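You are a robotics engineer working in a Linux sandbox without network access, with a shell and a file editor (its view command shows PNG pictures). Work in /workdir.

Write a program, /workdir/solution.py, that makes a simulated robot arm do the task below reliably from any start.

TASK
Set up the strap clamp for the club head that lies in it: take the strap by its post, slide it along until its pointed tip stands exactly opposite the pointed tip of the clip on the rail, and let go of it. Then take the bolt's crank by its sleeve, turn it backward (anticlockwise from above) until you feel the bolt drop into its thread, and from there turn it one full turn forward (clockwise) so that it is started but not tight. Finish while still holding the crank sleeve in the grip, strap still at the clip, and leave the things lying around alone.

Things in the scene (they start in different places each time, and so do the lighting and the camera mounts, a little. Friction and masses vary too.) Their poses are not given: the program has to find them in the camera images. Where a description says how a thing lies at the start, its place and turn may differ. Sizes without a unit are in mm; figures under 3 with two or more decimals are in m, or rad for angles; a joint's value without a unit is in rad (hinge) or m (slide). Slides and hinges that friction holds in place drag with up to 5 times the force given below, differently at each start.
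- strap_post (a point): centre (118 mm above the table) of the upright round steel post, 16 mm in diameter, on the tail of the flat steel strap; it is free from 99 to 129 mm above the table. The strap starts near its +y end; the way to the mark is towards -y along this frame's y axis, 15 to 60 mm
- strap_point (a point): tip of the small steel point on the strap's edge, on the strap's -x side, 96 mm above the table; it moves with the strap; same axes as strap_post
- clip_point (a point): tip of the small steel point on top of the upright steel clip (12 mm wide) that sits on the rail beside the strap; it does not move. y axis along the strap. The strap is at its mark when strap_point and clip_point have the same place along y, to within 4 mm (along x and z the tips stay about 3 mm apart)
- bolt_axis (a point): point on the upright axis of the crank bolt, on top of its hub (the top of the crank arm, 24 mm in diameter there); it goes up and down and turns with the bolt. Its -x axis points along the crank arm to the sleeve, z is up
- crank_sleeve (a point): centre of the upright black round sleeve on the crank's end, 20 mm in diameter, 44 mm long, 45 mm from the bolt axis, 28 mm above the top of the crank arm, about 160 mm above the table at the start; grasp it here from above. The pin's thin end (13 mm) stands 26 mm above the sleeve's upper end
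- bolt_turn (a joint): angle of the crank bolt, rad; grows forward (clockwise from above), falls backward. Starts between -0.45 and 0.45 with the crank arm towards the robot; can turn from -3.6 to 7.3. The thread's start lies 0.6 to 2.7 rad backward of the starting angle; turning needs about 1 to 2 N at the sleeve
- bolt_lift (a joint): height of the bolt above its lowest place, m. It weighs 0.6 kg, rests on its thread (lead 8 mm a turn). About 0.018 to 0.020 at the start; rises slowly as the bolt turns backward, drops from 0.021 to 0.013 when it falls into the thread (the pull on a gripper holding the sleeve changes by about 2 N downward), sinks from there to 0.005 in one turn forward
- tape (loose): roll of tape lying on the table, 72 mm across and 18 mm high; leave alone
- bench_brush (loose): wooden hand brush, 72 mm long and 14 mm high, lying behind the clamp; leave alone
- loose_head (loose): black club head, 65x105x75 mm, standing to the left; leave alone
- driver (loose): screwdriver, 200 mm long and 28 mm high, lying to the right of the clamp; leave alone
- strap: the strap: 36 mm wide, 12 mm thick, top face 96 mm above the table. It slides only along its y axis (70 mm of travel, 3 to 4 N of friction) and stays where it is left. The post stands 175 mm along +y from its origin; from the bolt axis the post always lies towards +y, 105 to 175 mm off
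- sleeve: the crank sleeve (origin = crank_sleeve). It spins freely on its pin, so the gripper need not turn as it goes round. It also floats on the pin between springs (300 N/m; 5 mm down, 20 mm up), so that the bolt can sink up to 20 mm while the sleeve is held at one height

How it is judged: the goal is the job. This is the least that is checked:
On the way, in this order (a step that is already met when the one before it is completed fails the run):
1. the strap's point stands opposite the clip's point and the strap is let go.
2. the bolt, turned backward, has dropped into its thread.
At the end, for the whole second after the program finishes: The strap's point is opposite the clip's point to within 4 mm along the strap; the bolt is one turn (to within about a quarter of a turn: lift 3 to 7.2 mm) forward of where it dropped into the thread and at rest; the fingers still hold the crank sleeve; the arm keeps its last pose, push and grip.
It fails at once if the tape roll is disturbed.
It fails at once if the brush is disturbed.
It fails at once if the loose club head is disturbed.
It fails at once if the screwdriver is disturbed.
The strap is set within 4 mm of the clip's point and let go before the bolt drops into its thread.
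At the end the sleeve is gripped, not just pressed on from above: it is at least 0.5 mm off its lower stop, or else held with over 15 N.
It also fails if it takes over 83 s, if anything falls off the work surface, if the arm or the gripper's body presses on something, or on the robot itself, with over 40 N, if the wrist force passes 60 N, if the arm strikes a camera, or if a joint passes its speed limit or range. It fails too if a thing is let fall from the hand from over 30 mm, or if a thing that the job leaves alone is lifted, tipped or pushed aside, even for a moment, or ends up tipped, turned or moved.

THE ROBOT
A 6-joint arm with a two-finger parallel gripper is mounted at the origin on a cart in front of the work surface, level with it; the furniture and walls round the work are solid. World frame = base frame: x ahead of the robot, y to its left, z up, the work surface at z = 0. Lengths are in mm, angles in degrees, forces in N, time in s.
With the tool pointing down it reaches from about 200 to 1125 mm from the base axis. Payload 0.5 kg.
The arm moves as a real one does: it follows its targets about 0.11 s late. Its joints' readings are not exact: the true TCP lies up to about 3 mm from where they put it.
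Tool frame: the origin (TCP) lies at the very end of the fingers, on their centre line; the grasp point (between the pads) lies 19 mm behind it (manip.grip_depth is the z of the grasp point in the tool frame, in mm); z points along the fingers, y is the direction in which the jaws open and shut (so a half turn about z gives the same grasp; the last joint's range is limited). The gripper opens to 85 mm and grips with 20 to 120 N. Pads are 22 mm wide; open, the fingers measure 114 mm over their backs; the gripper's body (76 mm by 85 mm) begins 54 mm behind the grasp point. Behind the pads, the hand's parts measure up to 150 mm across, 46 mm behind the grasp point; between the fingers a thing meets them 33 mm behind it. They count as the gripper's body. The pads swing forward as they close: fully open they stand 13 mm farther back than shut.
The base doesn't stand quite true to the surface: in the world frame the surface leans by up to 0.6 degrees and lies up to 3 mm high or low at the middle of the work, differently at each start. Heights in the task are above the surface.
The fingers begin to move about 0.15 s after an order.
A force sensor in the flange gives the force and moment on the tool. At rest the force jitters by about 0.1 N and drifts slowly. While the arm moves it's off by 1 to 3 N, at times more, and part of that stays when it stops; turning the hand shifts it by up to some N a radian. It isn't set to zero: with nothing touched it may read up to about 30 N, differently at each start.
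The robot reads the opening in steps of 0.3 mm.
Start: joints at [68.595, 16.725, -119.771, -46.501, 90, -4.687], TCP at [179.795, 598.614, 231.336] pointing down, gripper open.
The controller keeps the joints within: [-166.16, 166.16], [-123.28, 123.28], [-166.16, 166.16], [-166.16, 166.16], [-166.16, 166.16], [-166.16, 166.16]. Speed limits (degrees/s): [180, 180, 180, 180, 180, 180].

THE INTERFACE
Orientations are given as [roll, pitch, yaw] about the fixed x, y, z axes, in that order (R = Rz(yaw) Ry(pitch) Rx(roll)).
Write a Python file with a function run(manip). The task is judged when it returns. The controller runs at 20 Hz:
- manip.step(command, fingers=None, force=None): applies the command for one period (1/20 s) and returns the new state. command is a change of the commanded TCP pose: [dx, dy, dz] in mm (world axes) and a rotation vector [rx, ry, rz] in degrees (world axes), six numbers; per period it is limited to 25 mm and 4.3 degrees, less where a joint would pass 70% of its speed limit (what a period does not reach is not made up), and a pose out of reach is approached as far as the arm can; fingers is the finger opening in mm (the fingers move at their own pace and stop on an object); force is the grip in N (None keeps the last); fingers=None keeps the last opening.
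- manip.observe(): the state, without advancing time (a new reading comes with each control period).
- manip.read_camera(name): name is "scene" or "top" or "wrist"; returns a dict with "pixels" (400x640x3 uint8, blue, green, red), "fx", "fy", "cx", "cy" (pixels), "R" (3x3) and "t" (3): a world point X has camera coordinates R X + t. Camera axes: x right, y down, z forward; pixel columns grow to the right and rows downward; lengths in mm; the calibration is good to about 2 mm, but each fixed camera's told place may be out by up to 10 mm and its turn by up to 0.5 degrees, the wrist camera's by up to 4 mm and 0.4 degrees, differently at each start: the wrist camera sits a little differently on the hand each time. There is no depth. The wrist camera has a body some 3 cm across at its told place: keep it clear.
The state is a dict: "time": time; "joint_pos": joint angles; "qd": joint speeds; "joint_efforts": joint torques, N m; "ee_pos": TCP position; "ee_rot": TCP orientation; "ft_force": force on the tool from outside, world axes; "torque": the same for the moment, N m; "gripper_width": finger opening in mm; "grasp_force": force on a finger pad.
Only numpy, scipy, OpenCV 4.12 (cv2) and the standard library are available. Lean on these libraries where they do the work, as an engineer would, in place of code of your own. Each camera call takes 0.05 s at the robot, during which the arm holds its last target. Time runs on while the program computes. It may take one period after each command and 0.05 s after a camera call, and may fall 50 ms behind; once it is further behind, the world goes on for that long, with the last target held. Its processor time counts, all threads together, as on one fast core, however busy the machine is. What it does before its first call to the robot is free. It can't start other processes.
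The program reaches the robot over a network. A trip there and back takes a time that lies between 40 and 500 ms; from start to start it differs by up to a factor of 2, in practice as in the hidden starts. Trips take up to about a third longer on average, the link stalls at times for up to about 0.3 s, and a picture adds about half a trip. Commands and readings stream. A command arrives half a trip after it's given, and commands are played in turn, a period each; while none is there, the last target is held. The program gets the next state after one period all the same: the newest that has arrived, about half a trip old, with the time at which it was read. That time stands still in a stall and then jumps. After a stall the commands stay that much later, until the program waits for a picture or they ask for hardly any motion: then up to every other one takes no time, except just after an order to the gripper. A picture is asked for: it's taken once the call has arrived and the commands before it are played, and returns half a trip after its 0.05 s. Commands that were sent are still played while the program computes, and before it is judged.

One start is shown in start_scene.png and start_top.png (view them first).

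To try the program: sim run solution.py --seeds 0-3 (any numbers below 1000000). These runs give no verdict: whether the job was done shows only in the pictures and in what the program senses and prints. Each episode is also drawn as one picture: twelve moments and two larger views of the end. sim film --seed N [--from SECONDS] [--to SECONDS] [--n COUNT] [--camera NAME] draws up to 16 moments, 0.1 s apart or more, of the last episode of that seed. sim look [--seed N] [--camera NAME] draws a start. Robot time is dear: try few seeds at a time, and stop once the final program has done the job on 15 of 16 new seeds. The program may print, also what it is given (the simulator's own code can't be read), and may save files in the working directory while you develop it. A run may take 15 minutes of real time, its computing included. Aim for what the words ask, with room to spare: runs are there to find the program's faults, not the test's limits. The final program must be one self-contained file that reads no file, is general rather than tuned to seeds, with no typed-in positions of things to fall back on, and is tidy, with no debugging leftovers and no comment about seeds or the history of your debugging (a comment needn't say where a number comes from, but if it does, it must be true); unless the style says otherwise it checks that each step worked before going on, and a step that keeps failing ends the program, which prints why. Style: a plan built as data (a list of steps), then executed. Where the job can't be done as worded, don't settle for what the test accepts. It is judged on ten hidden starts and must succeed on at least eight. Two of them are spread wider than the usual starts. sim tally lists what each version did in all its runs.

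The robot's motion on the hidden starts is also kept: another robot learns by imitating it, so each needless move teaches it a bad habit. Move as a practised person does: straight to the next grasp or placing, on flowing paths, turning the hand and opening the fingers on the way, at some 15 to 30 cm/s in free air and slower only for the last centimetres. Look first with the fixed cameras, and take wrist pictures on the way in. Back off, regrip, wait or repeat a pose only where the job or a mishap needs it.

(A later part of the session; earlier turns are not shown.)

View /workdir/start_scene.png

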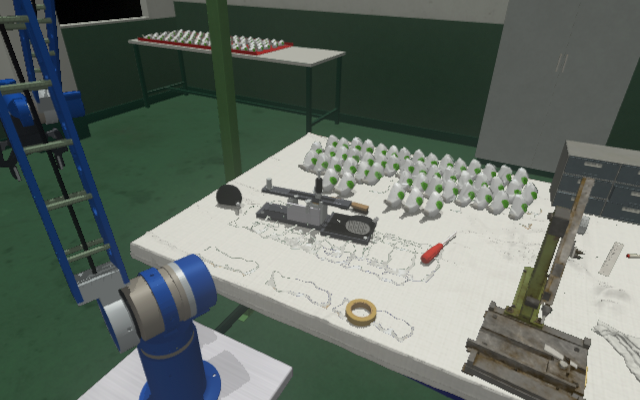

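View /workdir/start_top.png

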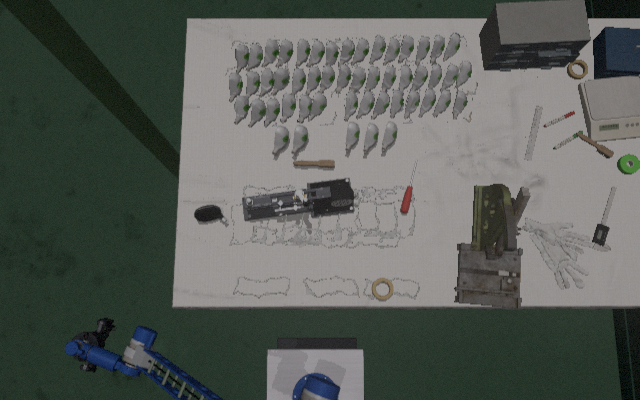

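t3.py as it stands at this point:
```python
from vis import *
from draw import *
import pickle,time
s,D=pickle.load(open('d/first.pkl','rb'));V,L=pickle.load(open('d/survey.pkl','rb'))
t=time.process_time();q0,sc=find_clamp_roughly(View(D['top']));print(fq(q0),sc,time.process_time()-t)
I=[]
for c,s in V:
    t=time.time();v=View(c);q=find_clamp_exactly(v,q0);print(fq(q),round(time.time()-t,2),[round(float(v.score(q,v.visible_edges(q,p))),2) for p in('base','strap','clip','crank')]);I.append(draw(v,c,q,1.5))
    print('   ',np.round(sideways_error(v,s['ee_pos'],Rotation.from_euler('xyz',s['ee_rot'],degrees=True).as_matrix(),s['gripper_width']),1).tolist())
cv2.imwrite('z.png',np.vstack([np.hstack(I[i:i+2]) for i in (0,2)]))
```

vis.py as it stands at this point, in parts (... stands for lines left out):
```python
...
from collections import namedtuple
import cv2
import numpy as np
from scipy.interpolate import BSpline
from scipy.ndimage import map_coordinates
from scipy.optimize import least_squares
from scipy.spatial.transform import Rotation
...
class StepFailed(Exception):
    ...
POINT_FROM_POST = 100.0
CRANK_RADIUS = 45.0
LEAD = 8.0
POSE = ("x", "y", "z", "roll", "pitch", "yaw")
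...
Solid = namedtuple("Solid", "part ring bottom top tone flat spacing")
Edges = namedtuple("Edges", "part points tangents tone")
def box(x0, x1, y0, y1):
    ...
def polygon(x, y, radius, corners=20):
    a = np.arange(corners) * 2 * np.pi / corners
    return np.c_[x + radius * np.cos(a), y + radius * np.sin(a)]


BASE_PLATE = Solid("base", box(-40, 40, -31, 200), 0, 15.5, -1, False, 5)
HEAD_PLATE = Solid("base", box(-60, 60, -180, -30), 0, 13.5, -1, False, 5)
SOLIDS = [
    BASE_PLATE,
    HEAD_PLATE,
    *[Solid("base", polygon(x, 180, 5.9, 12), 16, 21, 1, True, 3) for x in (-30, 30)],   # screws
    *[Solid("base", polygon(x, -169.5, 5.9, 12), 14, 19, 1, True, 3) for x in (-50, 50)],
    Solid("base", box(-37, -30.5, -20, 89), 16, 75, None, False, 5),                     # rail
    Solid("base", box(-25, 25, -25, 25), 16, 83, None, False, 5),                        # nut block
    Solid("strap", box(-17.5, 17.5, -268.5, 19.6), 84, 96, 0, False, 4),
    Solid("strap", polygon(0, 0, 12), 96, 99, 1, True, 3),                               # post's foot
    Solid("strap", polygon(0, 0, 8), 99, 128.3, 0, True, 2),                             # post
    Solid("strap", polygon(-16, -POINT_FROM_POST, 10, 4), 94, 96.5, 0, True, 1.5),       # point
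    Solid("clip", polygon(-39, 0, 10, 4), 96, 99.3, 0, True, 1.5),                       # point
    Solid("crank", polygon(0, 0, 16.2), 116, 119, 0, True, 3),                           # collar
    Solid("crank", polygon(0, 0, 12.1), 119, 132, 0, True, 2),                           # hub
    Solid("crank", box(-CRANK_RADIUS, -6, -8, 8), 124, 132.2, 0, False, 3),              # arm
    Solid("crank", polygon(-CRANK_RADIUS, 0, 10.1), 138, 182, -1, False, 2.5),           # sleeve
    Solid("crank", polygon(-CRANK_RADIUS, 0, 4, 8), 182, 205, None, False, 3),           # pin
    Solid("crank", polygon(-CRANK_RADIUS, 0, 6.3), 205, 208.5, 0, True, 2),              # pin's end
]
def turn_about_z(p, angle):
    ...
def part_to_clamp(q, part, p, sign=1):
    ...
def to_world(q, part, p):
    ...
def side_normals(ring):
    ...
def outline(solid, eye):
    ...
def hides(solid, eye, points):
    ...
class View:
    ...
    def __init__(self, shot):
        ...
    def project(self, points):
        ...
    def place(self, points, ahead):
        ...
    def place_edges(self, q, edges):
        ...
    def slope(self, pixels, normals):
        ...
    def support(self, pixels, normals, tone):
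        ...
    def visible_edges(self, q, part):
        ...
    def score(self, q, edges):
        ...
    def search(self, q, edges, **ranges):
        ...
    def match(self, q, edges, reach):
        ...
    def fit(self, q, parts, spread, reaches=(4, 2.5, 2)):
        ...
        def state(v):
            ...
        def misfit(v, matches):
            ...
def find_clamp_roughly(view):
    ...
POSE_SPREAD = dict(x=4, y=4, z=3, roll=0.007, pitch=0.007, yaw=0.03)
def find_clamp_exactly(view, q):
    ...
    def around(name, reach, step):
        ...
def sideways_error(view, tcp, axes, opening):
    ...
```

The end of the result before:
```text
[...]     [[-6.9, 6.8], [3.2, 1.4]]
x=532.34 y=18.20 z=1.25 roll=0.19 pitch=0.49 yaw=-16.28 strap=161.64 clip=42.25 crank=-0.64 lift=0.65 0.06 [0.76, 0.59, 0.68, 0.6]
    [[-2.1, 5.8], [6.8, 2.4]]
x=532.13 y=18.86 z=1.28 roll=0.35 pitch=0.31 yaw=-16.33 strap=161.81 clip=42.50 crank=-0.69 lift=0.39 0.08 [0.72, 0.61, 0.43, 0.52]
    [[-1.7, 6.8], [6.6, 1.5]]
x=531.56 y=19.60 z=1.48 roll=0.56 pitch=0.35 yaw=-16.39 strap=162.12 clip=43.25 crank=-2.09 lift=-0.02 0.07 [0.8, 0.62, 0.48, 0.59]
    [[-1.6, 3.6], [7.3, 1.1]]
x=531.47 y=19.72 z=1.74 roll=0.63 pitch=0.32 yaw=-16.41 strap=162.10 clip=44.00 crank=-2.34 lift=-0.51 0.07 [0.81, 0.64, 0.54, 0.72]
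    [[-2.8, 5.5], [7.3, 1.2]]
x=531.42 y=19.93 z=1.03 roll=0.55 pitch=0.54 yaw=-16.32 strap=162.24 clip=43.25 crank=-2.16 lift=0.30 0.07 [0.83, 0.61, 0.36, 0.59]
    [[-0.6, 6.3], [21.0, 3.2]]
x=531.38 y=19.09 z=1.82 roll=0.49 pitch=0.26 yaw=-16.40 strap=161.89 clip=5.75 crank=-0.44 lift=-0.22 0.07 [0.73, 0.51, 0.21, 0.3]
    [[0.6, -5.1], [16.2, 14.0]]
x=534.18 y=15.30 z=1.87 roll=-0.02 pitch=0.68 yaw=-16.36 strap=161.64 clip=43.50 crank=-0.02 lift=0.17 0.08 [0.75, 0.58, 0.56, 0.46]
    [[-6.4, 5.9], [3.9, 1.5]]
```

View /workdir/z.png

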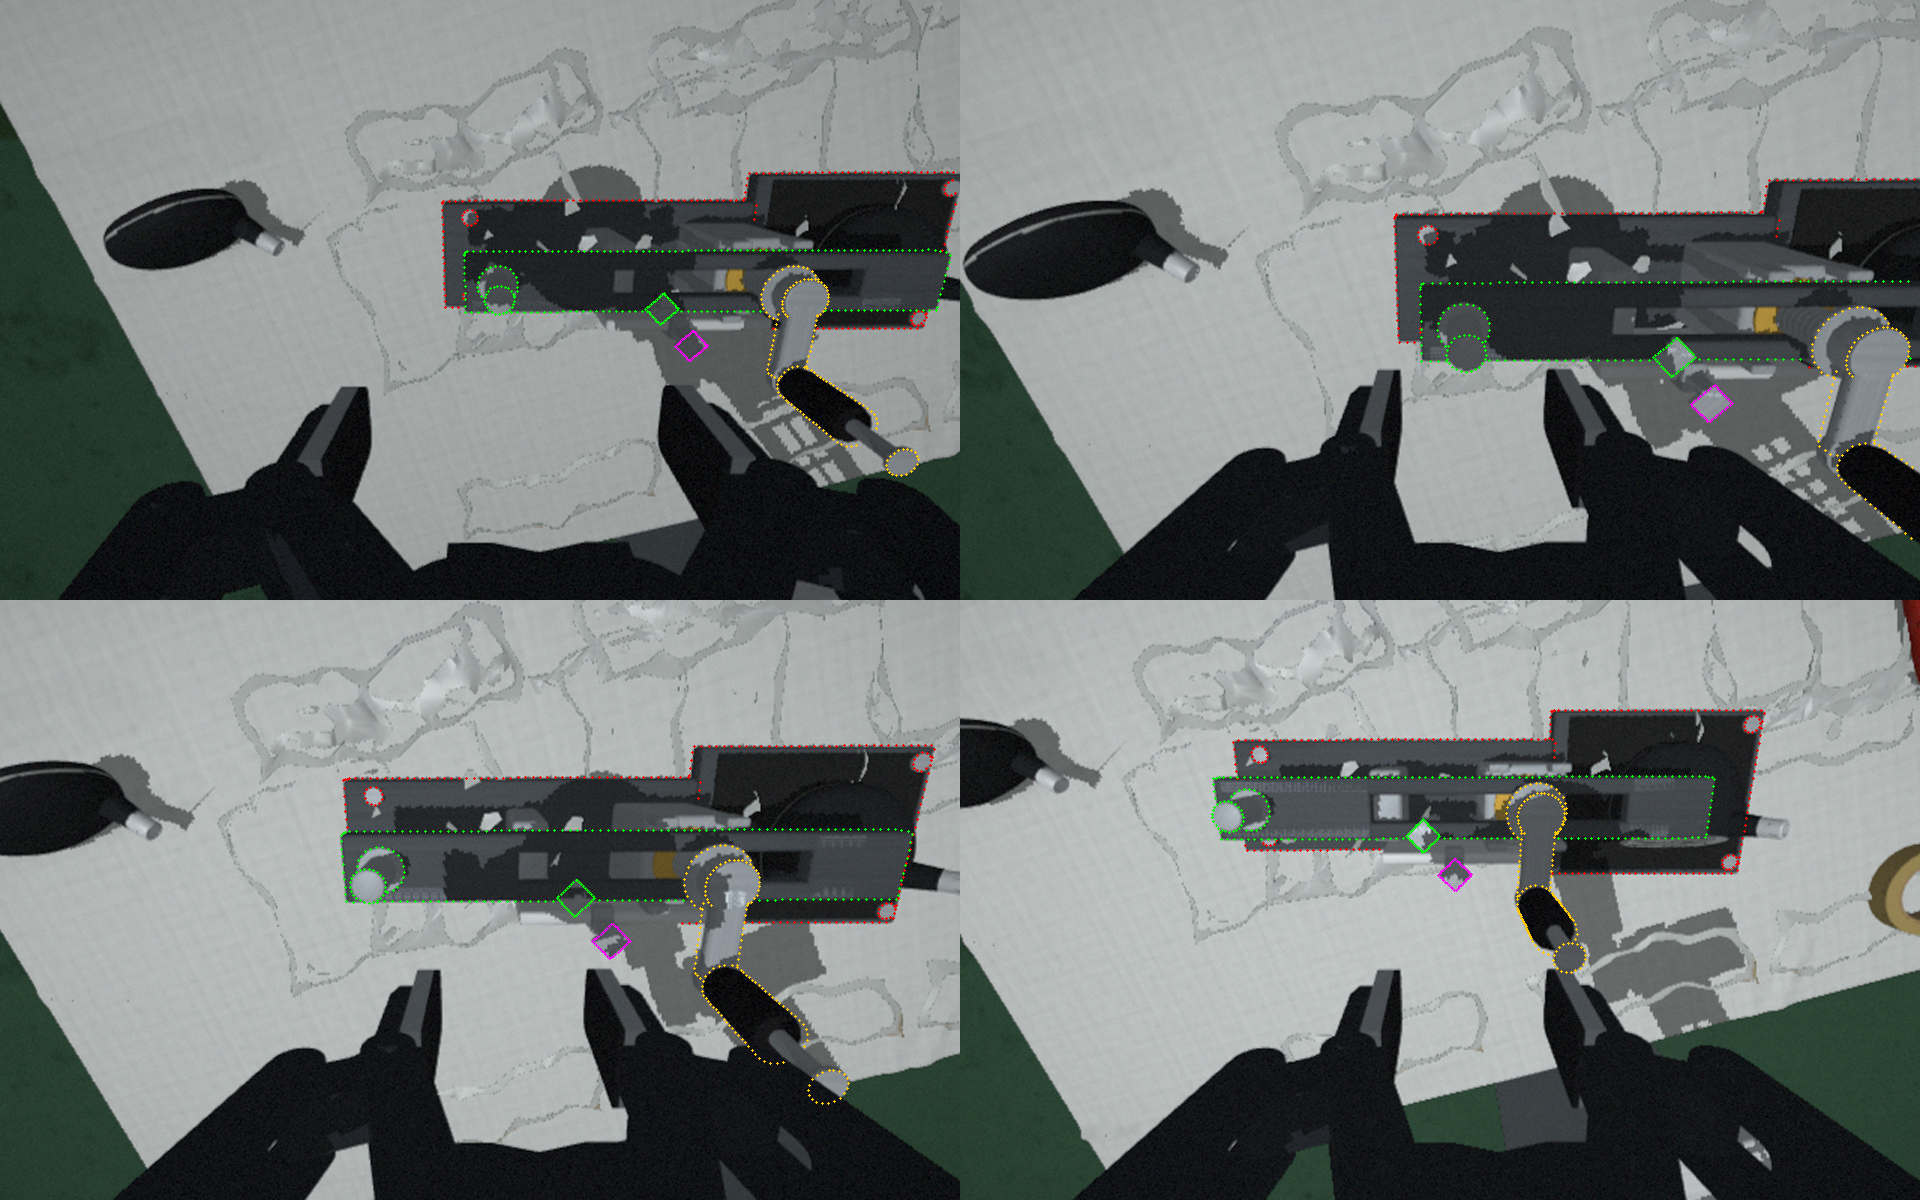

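```bash
cd /workdir; sed -i 's/\[-s, 0, 0\]/[s, 0, 0]/; s/0, 10.1), 138, 182/0, 9.9), 137.5, 180/; s/-6, -8, 8), 124, 132.2/-6, -7.5, 7.5), 125, 131/' vis.py; python3 t3.py
cat > exp.py <<'E'

import pickle
def run(m):
    L=[];V=[];P=np.array([179.795, 598.614, 231.336,np.radians(73.282)]);tag=['']
    def step(p,f=None,F=None):
        d=p-P;P[:]=p;s=dict(m.step([*d[:3],0,0,np.degrees(d[3])],f,F));s['cmd']=P.copy();s['tag']=tag[0];L.append(s);return s
    def move(pts,v,f=None):
        pts=np.array([P.copy(),*pts]);k=len(pts)-1;c=BSpline([0]*(k+1)+[1]*(k+1),pts,k)(np.linspace(0,1,200));a=np.r_[0,np.cumsum(np.linalg.norm(np.diff(c[:,:3],axis=0),axis=1))]
        w=np.convolve(np.ones(int(a[-1]/v*20)+1),np.hanning(11)[1:-1]);
        for x in np.cumsum(w)/w.sum()*a[-1]:step(np.array([np.interp(x,a,cc) for cc in c.T]),f)
    def hold(n,f=None,F=None):
        for i in range(n):step(P.copy(),f,F)
    def pic(n='wrist'):
        c=m.read_camera(n);V.append((c,m.observe()));return View(c)
    def W(x,y,z):return np.r_[to_world(q,'base',[x,y,z])+off,yaw]
    q,sc=find_clamp_roughly(pic('top'));off=np.zeros(3);yaw=q['yaw'];name=f"{q['x']:.0f}_{q['y']:.0f}";print(name,sc)
    move([W(-25,155,185)],300,45);v=pic();q=find_clamp_exactly(v,q);s=V[-1][1];print({k:round(float(x),3) for k,x in q.items()})
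    A=Rotation.from_euler('xyz',s['ee_rot'],degrees=True).as_matrix();e=sideways_error(v,s['ee_pos'],A,s['gripper_width']);print(e);off=-A[:,1]*np.mean(e[0]);yaw=q['yaw']
    move([W(0,q['strap'],160),W(0,q['strap'],107)],130);tag[0]='close';hold(16,0,30);tag[0]='slide'
    move([W(0,q['clip']+100,107)],70);hold(4);pic();tag[0]='open';hold(8,45);tag[0]=''
    sx,sy=-45*np.cos(q['crank']),-45*np.sin(q['crank']);y=q['clip']+100
    move([W(0,y,180),W(sx/4,y*.75,235),W(sx,sy,228)],250);q['strap']=y
    q=find_clamp_exactly(pic(),q);print({k:round(float(x),3) for k,x in q.items()})
    C=lambda a,z=166:W(-45*np.cos(a),-45*np.sin(a),z)
    a0=q['crank'];move([C(a0,205),C(a0)],120);tag[0]='close2';hold(20,0,40);pic();tag[0]='back'
    w=np.convolve(np.ones(70),np.hanning(9));
    for x in np.cumsum(w)/w.sum():step(C(a0+2.9*x))
    hold(10);pic();tag[0]='fwd';w=np.convolve(np.ones(70),np.hanning(11))
    for x in np.cumsum(w)/w.sum():step(C(a0+2.9-7.5*x,166-9*x))
    hold(10);pic();pickle.dump((V,L),open(f'd/exp_{name}.pkl','wb'))
E
cat vis.py exp.py > p2.py; sim run p2.py --seeds 1-3
cat > plot.py <<'E'
import pickle,sys,cv2,numpy as np
rows=[]
for f in sys.argv[1:]:
    V,L=pickle.load(open(f,'rb'))[:2];i0=next(i for i,s in enumerate(L) if s['ee_pos'][2]<125);L=L[i0:]
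    t=np.array([s['time'] for s in L]);F=np.array([s['ft_force'] for s in L]);F-=F[0];E=np.array([s['ee_pos']-s['cmd'][:3] for s in L])
    im=np.full((440,1800,3),255,np.uint8);X=(t-t[0])*110
    for k in range(-10,11):cv2.line(im,(0,220+k*20),(1800,220+k*20),(225,)*3 if k%5 else (150,)*3)
    for k in range(int(t[0])+1,int(t[-1])+1):cv2.putText(im,str(k),(int((k-t[0])*110),435),0,.4,(0,0,0))
    for i in range(1,len(L)):
        if L[i]['tag']!=L[i-1]['tag']:cv2.line(im,(int(X[i]),0),(int(X[i]),440),(0,0,0));cv2.putText(im,L[i]['tag'][:14],(int(X[i]),12+i%3*12),0,.4,(0,0,0))
    for y,c in((F[:,0]*4,(0,0,255)),(F[:,1]*4,(0,170,0)),(F[:,2]*20,(255,0,0)),(E[:,2]*20,(200,150,200))):cv2.polylines(im,[np.int32(np.c_[X,220-y])],False,c,1,cv2.LINE_AA)
    cv2.putText(im,f,(5,400),0,.5,(0,0,0));rows.append(im)
cv2.imwrite('z.png',np.vstack(rows))
E
python3 plot.py d/exp_*; python3 -c "
import pickle,glob,cv2,numpy as np
cv2.imwrite('z2.png',np.hstack([np.vstack([c['pixels'][60:] for c,s in pickle.load(open(f,'rb'))[0][1:]]) for f in sorted(glob.glob('d/exp_*'))]))"
```

View /workdir/z.png

View /workdir/z2.png

```text
x=540.00 y=15.00 z=0.00 roll=0.00 pitch=0.00 yaw=-18.00 strap=165.00 clip=60.00 crank=0.00 lift=0.00 0.8466122150421143 0.057980901000000085
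x=532.13 y=18.77 z=0.98 roll=0.36 pitch=0.46 yaw=-16.31 strap=161.87 clip=42.50 crank=-1.17 lift=0.69 0.07 [0.76, 0.56, 0.44, 0.66]
    [[1.2, 1.9], [50.4, 54.9]]
x=532.38 y=18.17 z=1.54 roll=-0.04 pitch=0.48 yaw=-16.23 strap=161.27 clip=42.00 crank=-0.09 lift=1.33 0.06 [0.76, 0.59, 0.68, 0.63]
    [[1.2, 1.5], [52.6, 58.6]]
x=532.10 y=18.78 z=1.29 roll=0.38 pitch=0.33 yaw=-16.33 strap=161.92 clip=42.75 crank=-0.97 lift=0.52 0.07 [0.72, 0.61, 0.43, 0.56]
    [[1.4, 1.6], [55.5, 61.1]]
x=531.54 y=19.61 z=1.50 roll=0.56 pitch=0.38 yaw=-16.39 strap=162.12 clip=43.25 crank=-2.18 lift=0.15 0.08 [0.8, 0.62, 0.48, 0.6]
    [[1.3, 1.5], [57.3, 61.0]]
x=531.45 y=19.67 z=1.74 roll=0.67 pitch=0.34 yaw=-16.41 strap=162.19 clip=44.00 crank=-2.60 lift=-0.43 0.08 [0.81, 0.64, 0.54, 0.71]
    [[1.3, 1.7], [57.7, 64.3]]
x=531.42 y=19.95 z=1.05 roll=0.54 pitch=0.55 yaw=-16.32 strap=162.21 clip=43.25 crank=-2.22 lift=0.58 0.07 [0.82, 0.61, 0.36, 0.61]
    [[1.3, 1.4], [61.0, 59.6]]
x=531.37 y=19.09 z=1.87 roll=0.51 pitch=0.29 yaw=-16.41 strap=161.89 clip=5.75 crank=-0.62 lift=0.01 0.07 [0.73, 0.51, 0.2, 0.3]
    [[-5.1, 0.6], [14.0, 16.2]]
x=534.18 y=15.30 z=1.93 roll=-0.02 pitch=0.66 yaw=-16.36 strap=161.66 clip=43.50 crank=-0.09 lift=0.59 0.08 [0.75, 0.58, 0.56, 0.5]
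    [[2.0, 2.3], [25.8, 47.4]]
seed 1: ran (20.39 s, 0.28 s of it while the program computed)
  peaks (forces smoothed over 0.04 s; joint_speed as a share of its limit): {'wrist_N': 33.79, 'joint_speed': 0.24}
  printed:
    445_105 0.8323115110397339
    {'x': 451.329, 'y': 91.391, 'z': -1.039, 'roll': 0.0, 'pitch': 0.01, 'yaw': 0.275, 'strap': 172.337, 'clip': 16.0, 'crank': 0.127, 'lift': 1.599}
    ([np.float64(-5.300000000000006), np.float64(-5.100000000000007)], [np.float64(16.439882336524818), np.float64(57.00036520531589)])
    {'x': 450.183, 'y': 91.949, 'z': -0.594, 'roll': 0.005, 'pitch': 0.014, 'yaw': 0.274, 'strap': 116.401, 'clip': 16.5, 'crank': 0.085, 'lift': 0.682}
seed 2: ran (20.9 s, 0.28 s of it while the program computed)
  peaks (forces smoothed over 0.04 s; joint_speed as a share of its limit): {'wrist_N': 20.85, 'joint_speed': 0.17}
  printed:
    630_5 0.8616633415222168
    {'x': 614.292, 'y': 2.08, 'z': -2.243, 'roll': -0.003, 'pitch': 0.002, 'yaw': -0.244, 'strap': 159.94, 'clip': 34.5, 'crank': -0.127, 'lift': 1.709}
    ([np.float64(-0.6000000000000227), np.float64(-0.20000000000002416)], [np.float64(56.02886306273258), np.float64(61.54238040523967)])
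    {'x': 613.645, 'y': 2.604, 'z': -3.073, 'roll': 0.003, 'pitch': 0.003, 'yaw': -0.246, 'strap': 136.808, 'clip': 35.0, 'crank': -0.161, 'lift': 0.55}
seed 3: ran (20.49 s, 0.28 s of it while the program computed)
  peaks (forces smoothed over 0.04 s; joint_speed as a share of its limit): {'wrist_N': 20.26, 'joint_speed': 0.22}
  printed:
    455_65 0.839106559753418
    {'x': 456.826, 'y': 77.804, 'z': -4.191, 'roll': 0.004, 'pitch': -0.007, 'yaw': 0.052, 'strap': 170.57, 'clip': 18.75, 'crank': -0.099, 'lift': 1.317}
    ([np.float64(-2.3000000000000167), np.float64(-1.7000000000000188)], [np.float64(68.74068377129066), np.float64(49.40578604351467)])
    {'x': 456.098, 'y': 78.485, 'z': -3.847, 'roll': 0.006, 'pitch': -0.004, 'yaw': 0.052, 'strap': 121.073, 'clip': 18.75, 'crank': -0.135, 'lift': 0.735}
seed 1 drawn, picture: /workdir/pics/film_5_1.png
seed 2 drawn, picture: /workdir/pics/film_5_2.png
seed 3 drawn, picture: /workdir/pics/film_5_3.png
3 run
```

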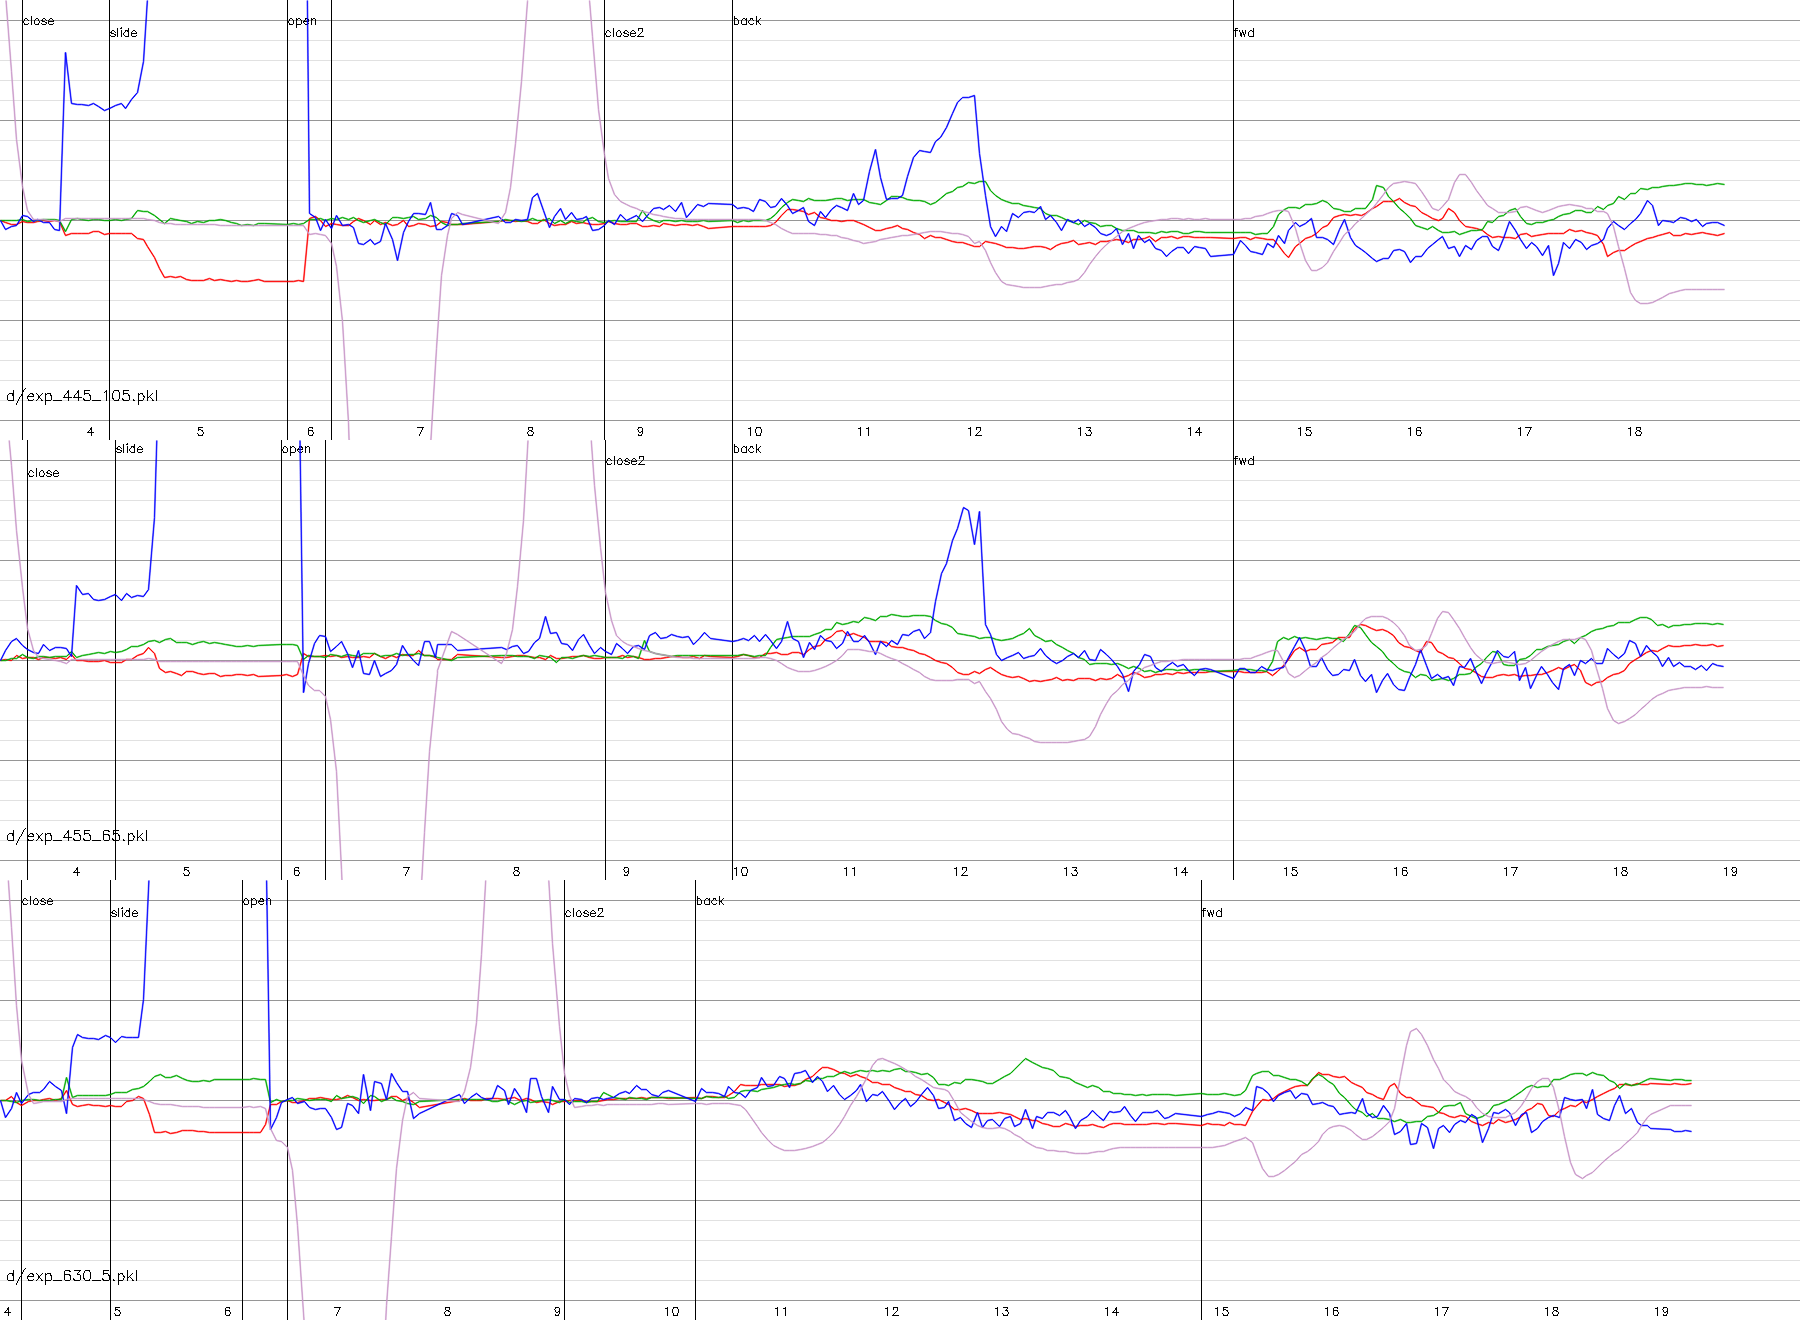

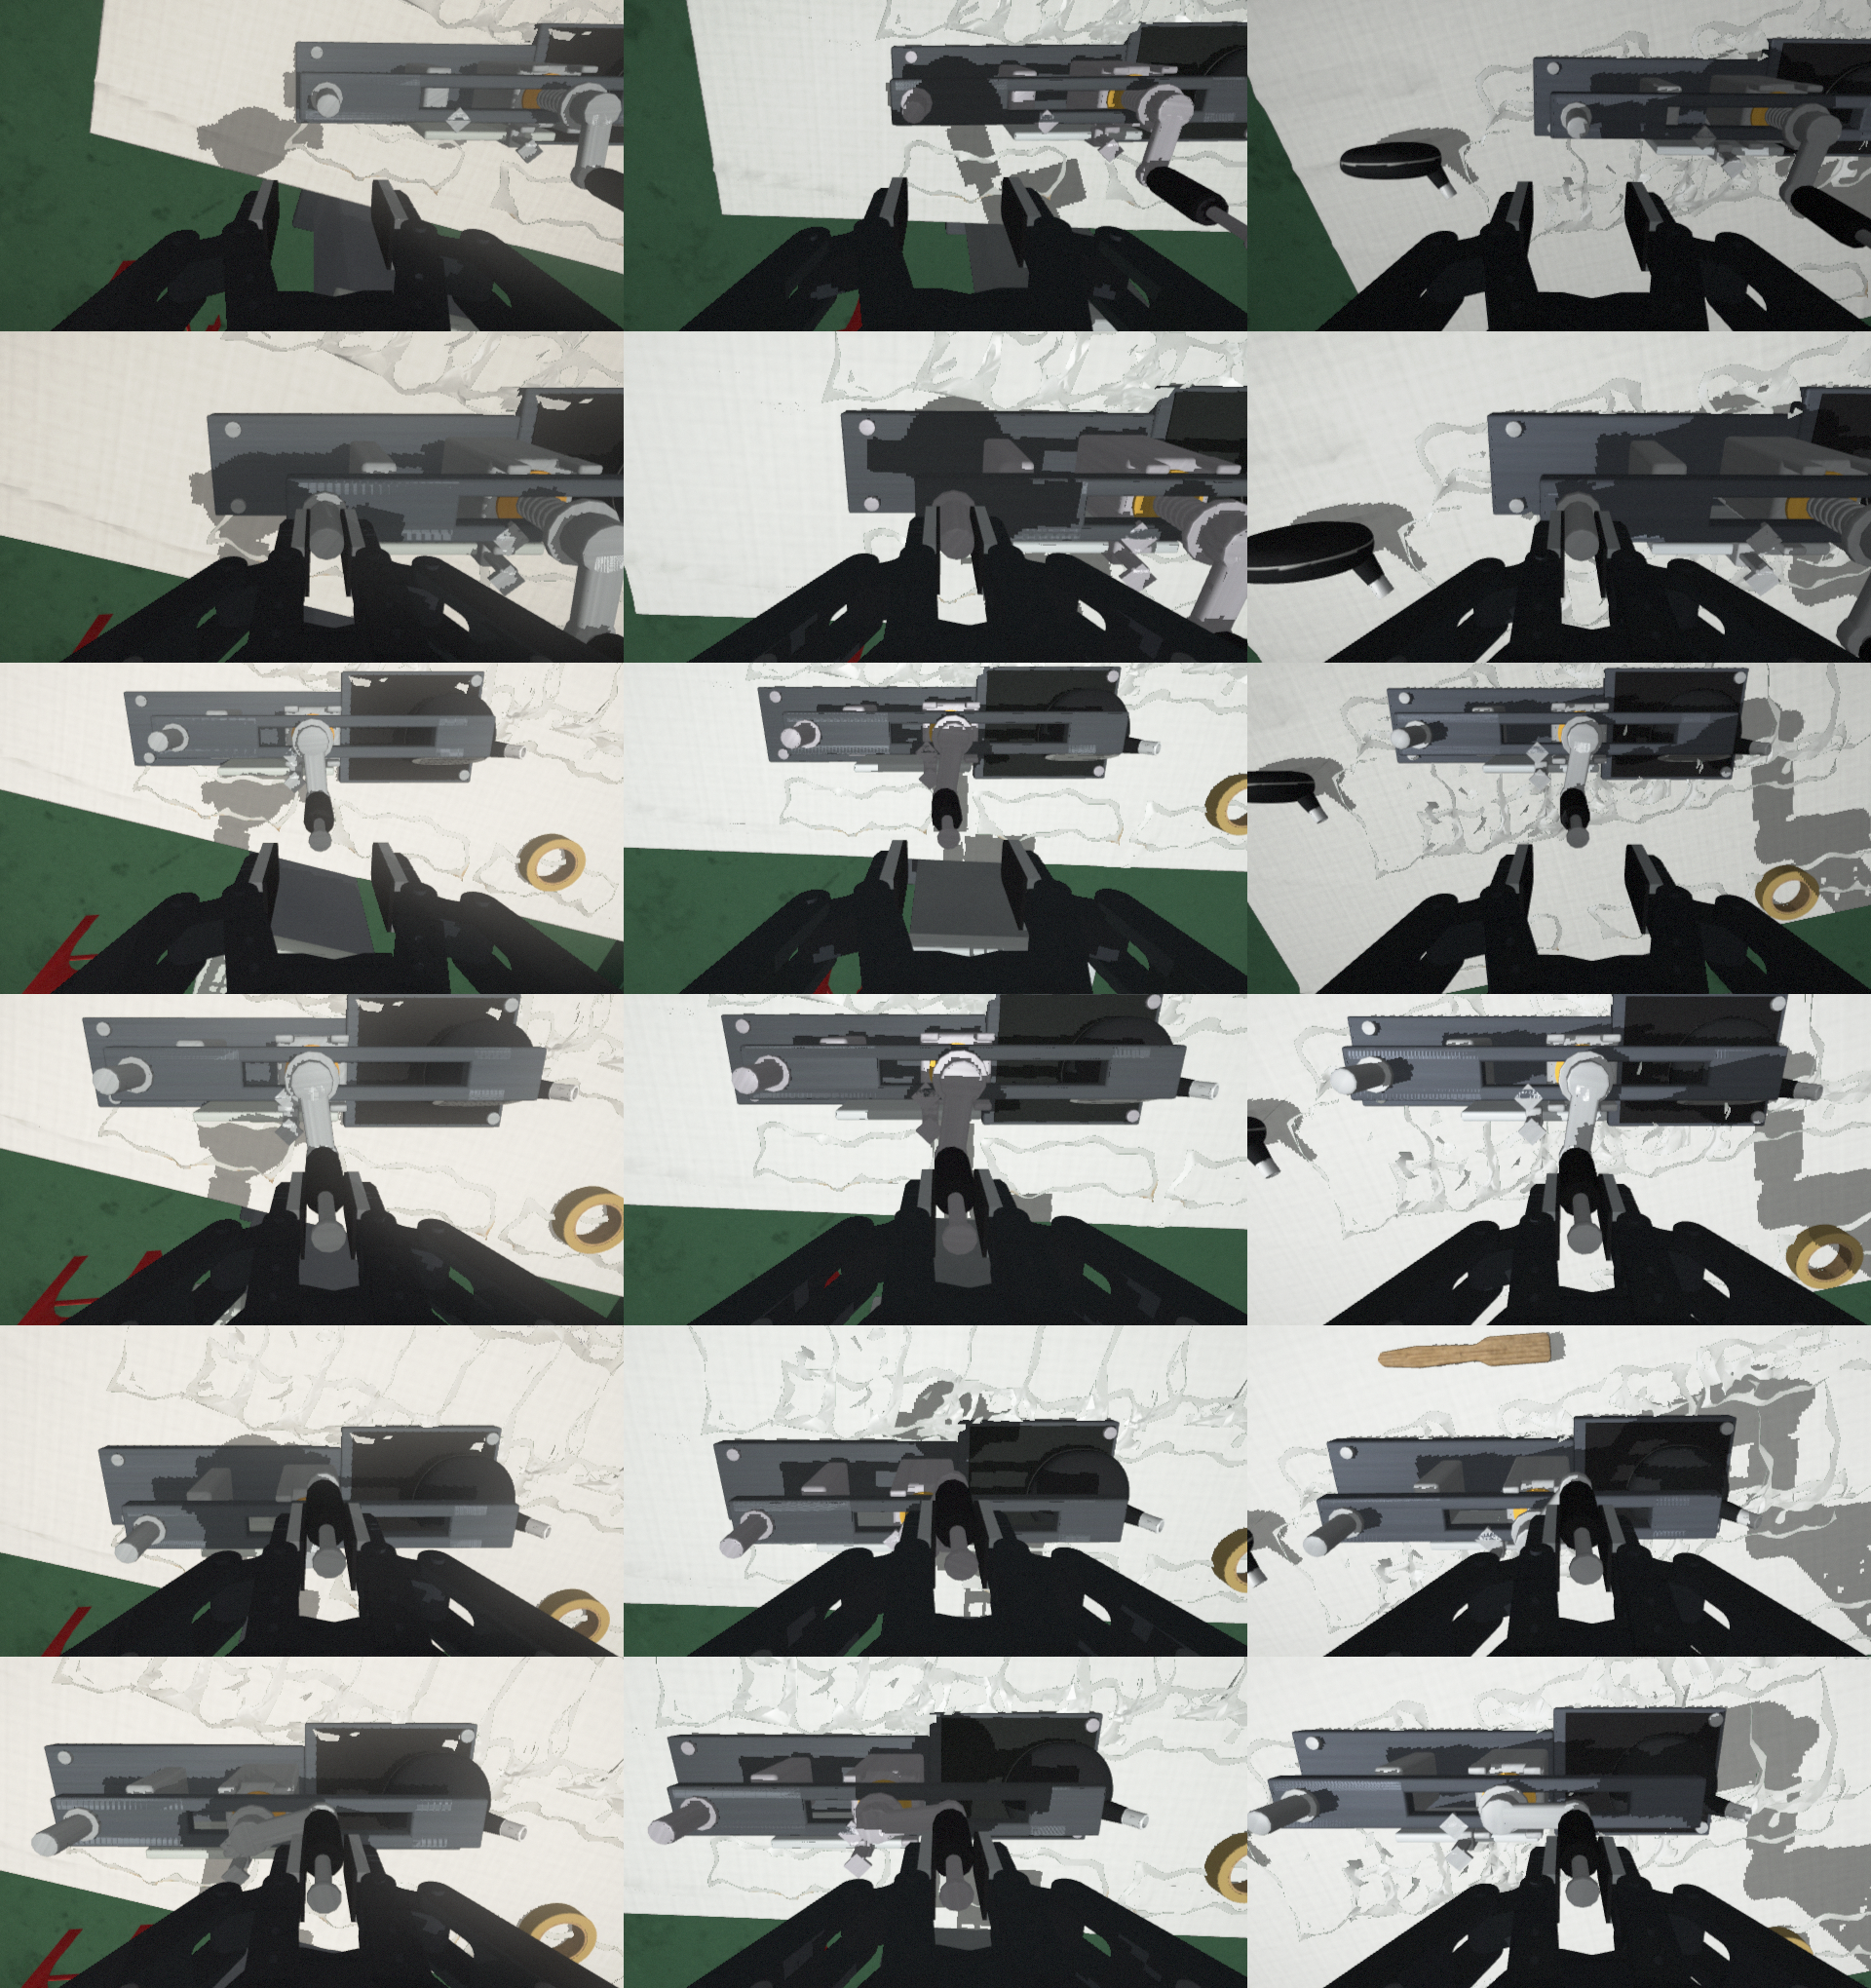

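```bash
cd /workdir; cat > t4.py <<'E'
import pickle,glob,numpy as np,cv2
np.set_printoptions(precision=2,suppress=True,linewidth=200)
rows=[]
for f in sorted(glob.glob('d/exp_*')):
    V,L=pickle.load(open(f,'rb'));print(f)
    F0=next(s for s in L if s['tag']=='close')['ft_force']
    for s in [s for s in L if s['tag'] in('close','slide','open')][::2]:print(s['tag'],round(s['time'],2),s['ee_pos']-s['cmd'][:3],s['ee_rot'][:2],s['ft_force']-F0,round(s['gripper_width'],1),round(s['grasp_force'],1))
    B=[s for s in L if s['tag'] in('back','fwd')];print(B[0]['gripper_width'],B[0]['grasp_force'],B[-1]['gripper_width'],B[-1]['grasp_force'])
    F=np.array([s['ft_force'] for s in B]);F-=F[:4].mean(0);z=np.array([s['ee_pos'][2] for s in B]);z-=z[0]
    im=np.full((400,1800,3),255,np.uint8)
    for k in range(-5,6):cv2.line(im,(0,200+k*40),(1800,200+k*40),(225,)*3 if k else (150,)*3)
    for y,c in((F[:,2]+.3*z,(0,0,0)),(.3*z,(200,150,200)),(F[:,0]/10,(0,0,255)),(F[:,1]/10,(0,170,0))):cv2.polylines(im,[np.int32(np.c_[np.arange(len(z))*10,200-y*40])],False,c,1,cv2.LINE_AA)
    rows.append(im)
cv2.imwrite('z.png',np.vstack(rows))
E
python3 t4.py
```

View /workdir/z.png

```text
d/exp_445_105.pkl
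close 3.42 [1.04 0.4  1.69] [180.     0.01] [0. 0. 0.] 44.9 0.0
close 3.52 [0.57 0.18 0.01] [180.     0.02] [-0.45 -0.15 -0.28] 44.9 0.0
close 3.62 [0.5  0.14 0.02] [-180.     -0.03] [ 0.13  0.08 -0.35] 42.6 0.0
close 3.71 [ 0.35  0.07 -0.04] [-180.     -0.02] [ 0.07  0.06 -0.67] 29.3 0.0
close 3.81 [0.21 0.42 0.08] [-179.88   -0.04] [-3.7  -2.85  8.14] 14.8 32.0
close 3.92 [0.19 0.4  0.08] [-179.9    -0.05] [-3.06  0.18  5.54] 14.5 29.1
close 4.02 [0.21 0.4  0.09] [-179.9    -0.05] [-3.11 -0.14  5.51] 14.5 29.1
close 4.11 [0.2  0.4  0.09] [-179.9    -0.05] [-2.68  0.02  5.47] 14.5 29.1
slide 4.21 [0.19 0.46 0.09] [-179.9    -0.05] [-3.05 -0.15  5.35] 14.5 29.1
slide 4.32 [-0.09  1.43  0.09] [-179.9    -0.05] [-3.07 -0.14  5.6 ] 14.5 29.1
slide 4.42 [-0.99  4.62  0.09] [-179.9    -0.05] [-3.2   0.22  5.81] 14.5 29.2
slide 4.52 [-2.23  9.09  0.07] [-179.87   -0.07] [-4.61  2.08  7.7 ] 14.5 29.4
slide 4.62 [-3.08 12.2  -0.04] [-179.86   -0.11] [-9.1   0.92 17.15] 14.5 30.2
slide 4.71 [-3.54 14.13 -0.18] [-179.8    -0.16] [-14.14  -1.06  28.65] 14.5 31.2
slide 4.81 [-3.7  14.52 -0.2 ] [-179.79   -0.17] [-14.03  -0.05  28.95] 14.5 31.2
slide 4.91 [-3.76 14.52 -0.21] [-179.8    -0.17] [-14.62  -0.51  28.69] 14.5 31.2
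slide 5.01 [-3.78 14.46 -0.23] [-179.8    -0.17] [-14.83  -0.37  29.28] 14.5 31.2
slide 5.12 [-3.56 13.52 -0.24] [-179.8    -0.16] [-14.45  -0.25  29.9 ] 14.5 31.2
slide 5.22 [-3.05 11.55 -0.25] [-179.81   -0.16] [-14.63   0.07  29.81] 14.5 31.2
slide 5.32 [-2.04  7.81 -0.27] [-179.81   -0.16] [-15.    -0.73  30.63] 14.5 31.2
slide 5.41 [-1.09  4.41 -0.26] [-179.82   -0.16] [-15.04  -1.57  30.07] 14.5 31.2
slide 5.52 [-0.53  2.34 -0.27] [-179.82   -0.15] [-14.81  -1.46  30.65] 14.5 31.2
slide 5.62 [-0.4   1.88 -0.27] [-179.82   -0.15] [-15.04  -1.07  30.31] 14.5 31.2
open 5.88 [-0.38  1.85 -0.27] [-179.82   -0.16] [-15.14  -1.01  30.22] 14.5 31.2
open 5.97 [-0.39  1.86 -0.26] [-179.82   -0.16] [-15.19  -0.98  30.33] 14.5 31.2
open 6.08 [-0.15  0.9  -0.7 ] [-179.97   -0.08] [ 1.11  0.01 -0.11] 24.1 0.0
open 6.17 [-0.26  0.4  -0.8 ] [-179.97   -0.04] [-1.35 -0.24 -0.19] 37.7 0.0
18.270000000000003 42.424163818359375 18.270000000000003 42.5559139251709
d/exp_455_65.pkl
close 3.59 [ 2.03 -0.07  1.55] [-179.99   -0.04] [0. 0. 0.] 44.9 0.0
close 3.69 [ 1.18 -0.05  0.11] [-179.99   -0.02] [-0.48  0.06 -0.2 ] 44.9 0.0
close 3.79 [0.77 0.07 0.04] [-179.99   -0.04] [ 0.09 -0.1  -0.05] 42.6 0.0
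close 3.89 [ 0.39  0.1  -0.1 ] [-179.99   -0.01] [-0.12  0.26  0.1 ] 27.8 0.0
close 3.99 [0.23 0.63 0.04] [-179.89   -0.03] [ 0.74  1.32 -0.35] 14.5 29.4
close 4.09 [0.24 0.64 0.03] [-179.9    -0.03] [-0.76  0.48  2.74] 14.5 29.2
close 4.19 [0.24 0.63 0.02] [-179.91   -0.03] [-1.04  0.81  2.49] 14.5 29.2
close 4.29 [0.25 0.63 0.02] [-179.91   -0.03] [-0.76  0.88  2.51] 14.5 29.2
slide 4.39 [0.25 0.69 0.03] [-179.92   -0.04] [-1.23  1.03  2.76] 14.5 29.2
slide 4.49 [0.18 1.75 0.03] [-179.92   -0.04] [-0.51  2.01  2.76] 14.5 29.2
slide 4.59 [-0.03  5.17  0.03] [-179.92   -0.04] [0.46 2.71 2.7 ] 14.5 29.2
slide 4.69 [-0.32 10.8   0.07] [-179.95   -0.07] [2.5  4.   2.96] 14.5 29.2
slide 4.79 [-0.47 14.89 -0.05] [-179.91   -0.14] [-2.79  3.75 15.02] 14.5 30.3
slide 4.89 [-0.53 16.39 -0.08] [-179.9    -0.18] [-3.47  4.59 16.89] 14.5 30.4
slide 4.99 [-0.57 16.67 -0.07] [-179.9    -0.18] [-4.47  3.68 16.92] 14.5 30.4
slide 5.09 [-0.61 16.69 -0.06] [-179.9    -0.17] [-3.61  3.09 18.04] 14.5 30.4
slide 5.19 [-0.62 16.28 -0.05] [-179.91   -0.17] [-4.2   3.92 18.58] 14.5 30.5
slide 5.29 [-0.54 14.19 -0.06] [-179.91   -0.17] [-4.1   3.59 18.24] 14.5 30.5
slide 5.39 [-0.36 10.15 -0.06] [-179.92   -0.17] [-4.62  3.09 19.37] 14.5 30.6
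slide 5.49 [-0.17  6.23 -0.07] [-179.92   -0.16] [-4.36  2.73 19.02] 14.5 30.6
slide 5.59 [-0.08  4.28 -0.08] [-179.92   -0.16] [-4.5   2.99 19.41] 14.5 30.6
slide 5.69 [-0.06  3.81 -0.09] [-179.92   -0.16] [-4.65  2.99 19.18] 14.5 30.6
open 5.95 [-0.06  3.79 -0.08] [-179.92   -0.16] [-4.29  3.05 19.46] 14.5 30.6
open 6.05 [-0.06  3.78 -0.09] [-179.92   -0.16] [-4.37  2.98 19.51] 14.5 30.6
open 6.15 [-1.62  2.1  -1.28] [179.84   0.05] [ 0.15  0.39 -0.73] 25.2 0.0
open 6.25 [-1.98  1.14 -1.53] [179.82   0.12] [0.14 0.07 0.7 ] 40.0 0.0
18.270000000000003 42.29507803916931 18.270000000000003 42.32121527194977
d/exp_630_5.pkl
close 4.17 [-0.11 -0.07  1.95] [179.96   0.09] [0. 0. 0.] 44.9 0.0
close 4.28 [-0.06 -0.04 -0.2 ] [179.98   0.05] [1.2  0.21 0.55] 44.9 0.0
close 4.37 [ 0.19 -0.   -0.09] [-180.   -0.] [ 1.47 -0.02  0.69] 44.9 0.0
close 4.47 [ 0.19  0.   -0.09] [-180.     -0.01] [1.38 0.39 0.83] 30.5 0.0
close 4.57 [0.29 0.41 0.  ] [-179.91    0.  ] [ 3.69  5.93 -0.5 ] 16.8 2.3
close 4.67 [0.32 0.33 0.09] [-179.91   -0.02] [-0.17  1.42  3.43] 14.5 29.2
close 4.78 [0.31 0.33 0.07] [-179.91   -0.02] [0.39 1.34 3.25] 14.5 29.2
close 4.87 [0.31 0.32 0.08] [-179.91   -0.02] [-0.1   1.37  3.21] 14.5 29.2
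slide 4.97 [0.32 0.38 0.07] [-179.92   -0.02] [0.08 1.63 3.31] 14.5 29.2
slide 5.08 [0.57 1.33 0.08] [-179.92   -0.03] [-0.23  2.1   3.32] 14.5 29.2
slide 5.17 [1.31 4.41 0.07] [-179.92   -0.03] [1.36 2.78 3.29] 14.5 29.2
slide 5.27 [2.57 9.41 0.04] [-179.92   -0.03] [1.83 3.52 5.2 ] 14.5 29.3
slide 5.37 [ 3.71 13.61 -0.16] [-179.87   -0.08] [-6.8   6.1  18.32] 14.5 30.5
slide 5.47 [ 4.08 14.98 -0.22] [-179.86   -0.12] [-6.43  5.82 18.62] 14.5 30.5
slide 5.58 [ 3.32 12.02 -0.28] [-179.86   -0.12] [-6.74  6.25 18.84] 14.5 30.5
slide 5.67 [ 2.24  7.77 -0.32] [-179.87   -0.11] [-6.17  5.15 18.64] 14.5 30.5
slide 5.78 [ 1.41  4.46 -0.34] [-179.87   -0.1 ] [-6.42  4.77 19.2 ] 14.5 30.5
slide 5.87 [ 1.07  3.18 -0.36] [-179.87   -0.09] [-6.79  4.82 19.22] 14.5 30.5
open 6.17 [ 1.    2.88 -0.36] [-179.87   -0.1 ] [-6.76  5.42 19.49] 14.5 30.5
open 6.28 [ 1.    2.87 -0.36] [-179.87   -0.1 ] [-6.73  5.52 19.12] 14.5 30.5
open 6.38 [ 0.98  2.83 -0.41] [-179.88   -0.09] [-4.8   5.22 14.78] 15.1 12.3
open 6.48 [-0.64  0.23 -2.  ] [179.82   0.05] [ 0.38  0.39 -0.71] 29.0 0.0
18.270000000000003 42.90919482707977 18.270000000000003 42.872766852378845
```

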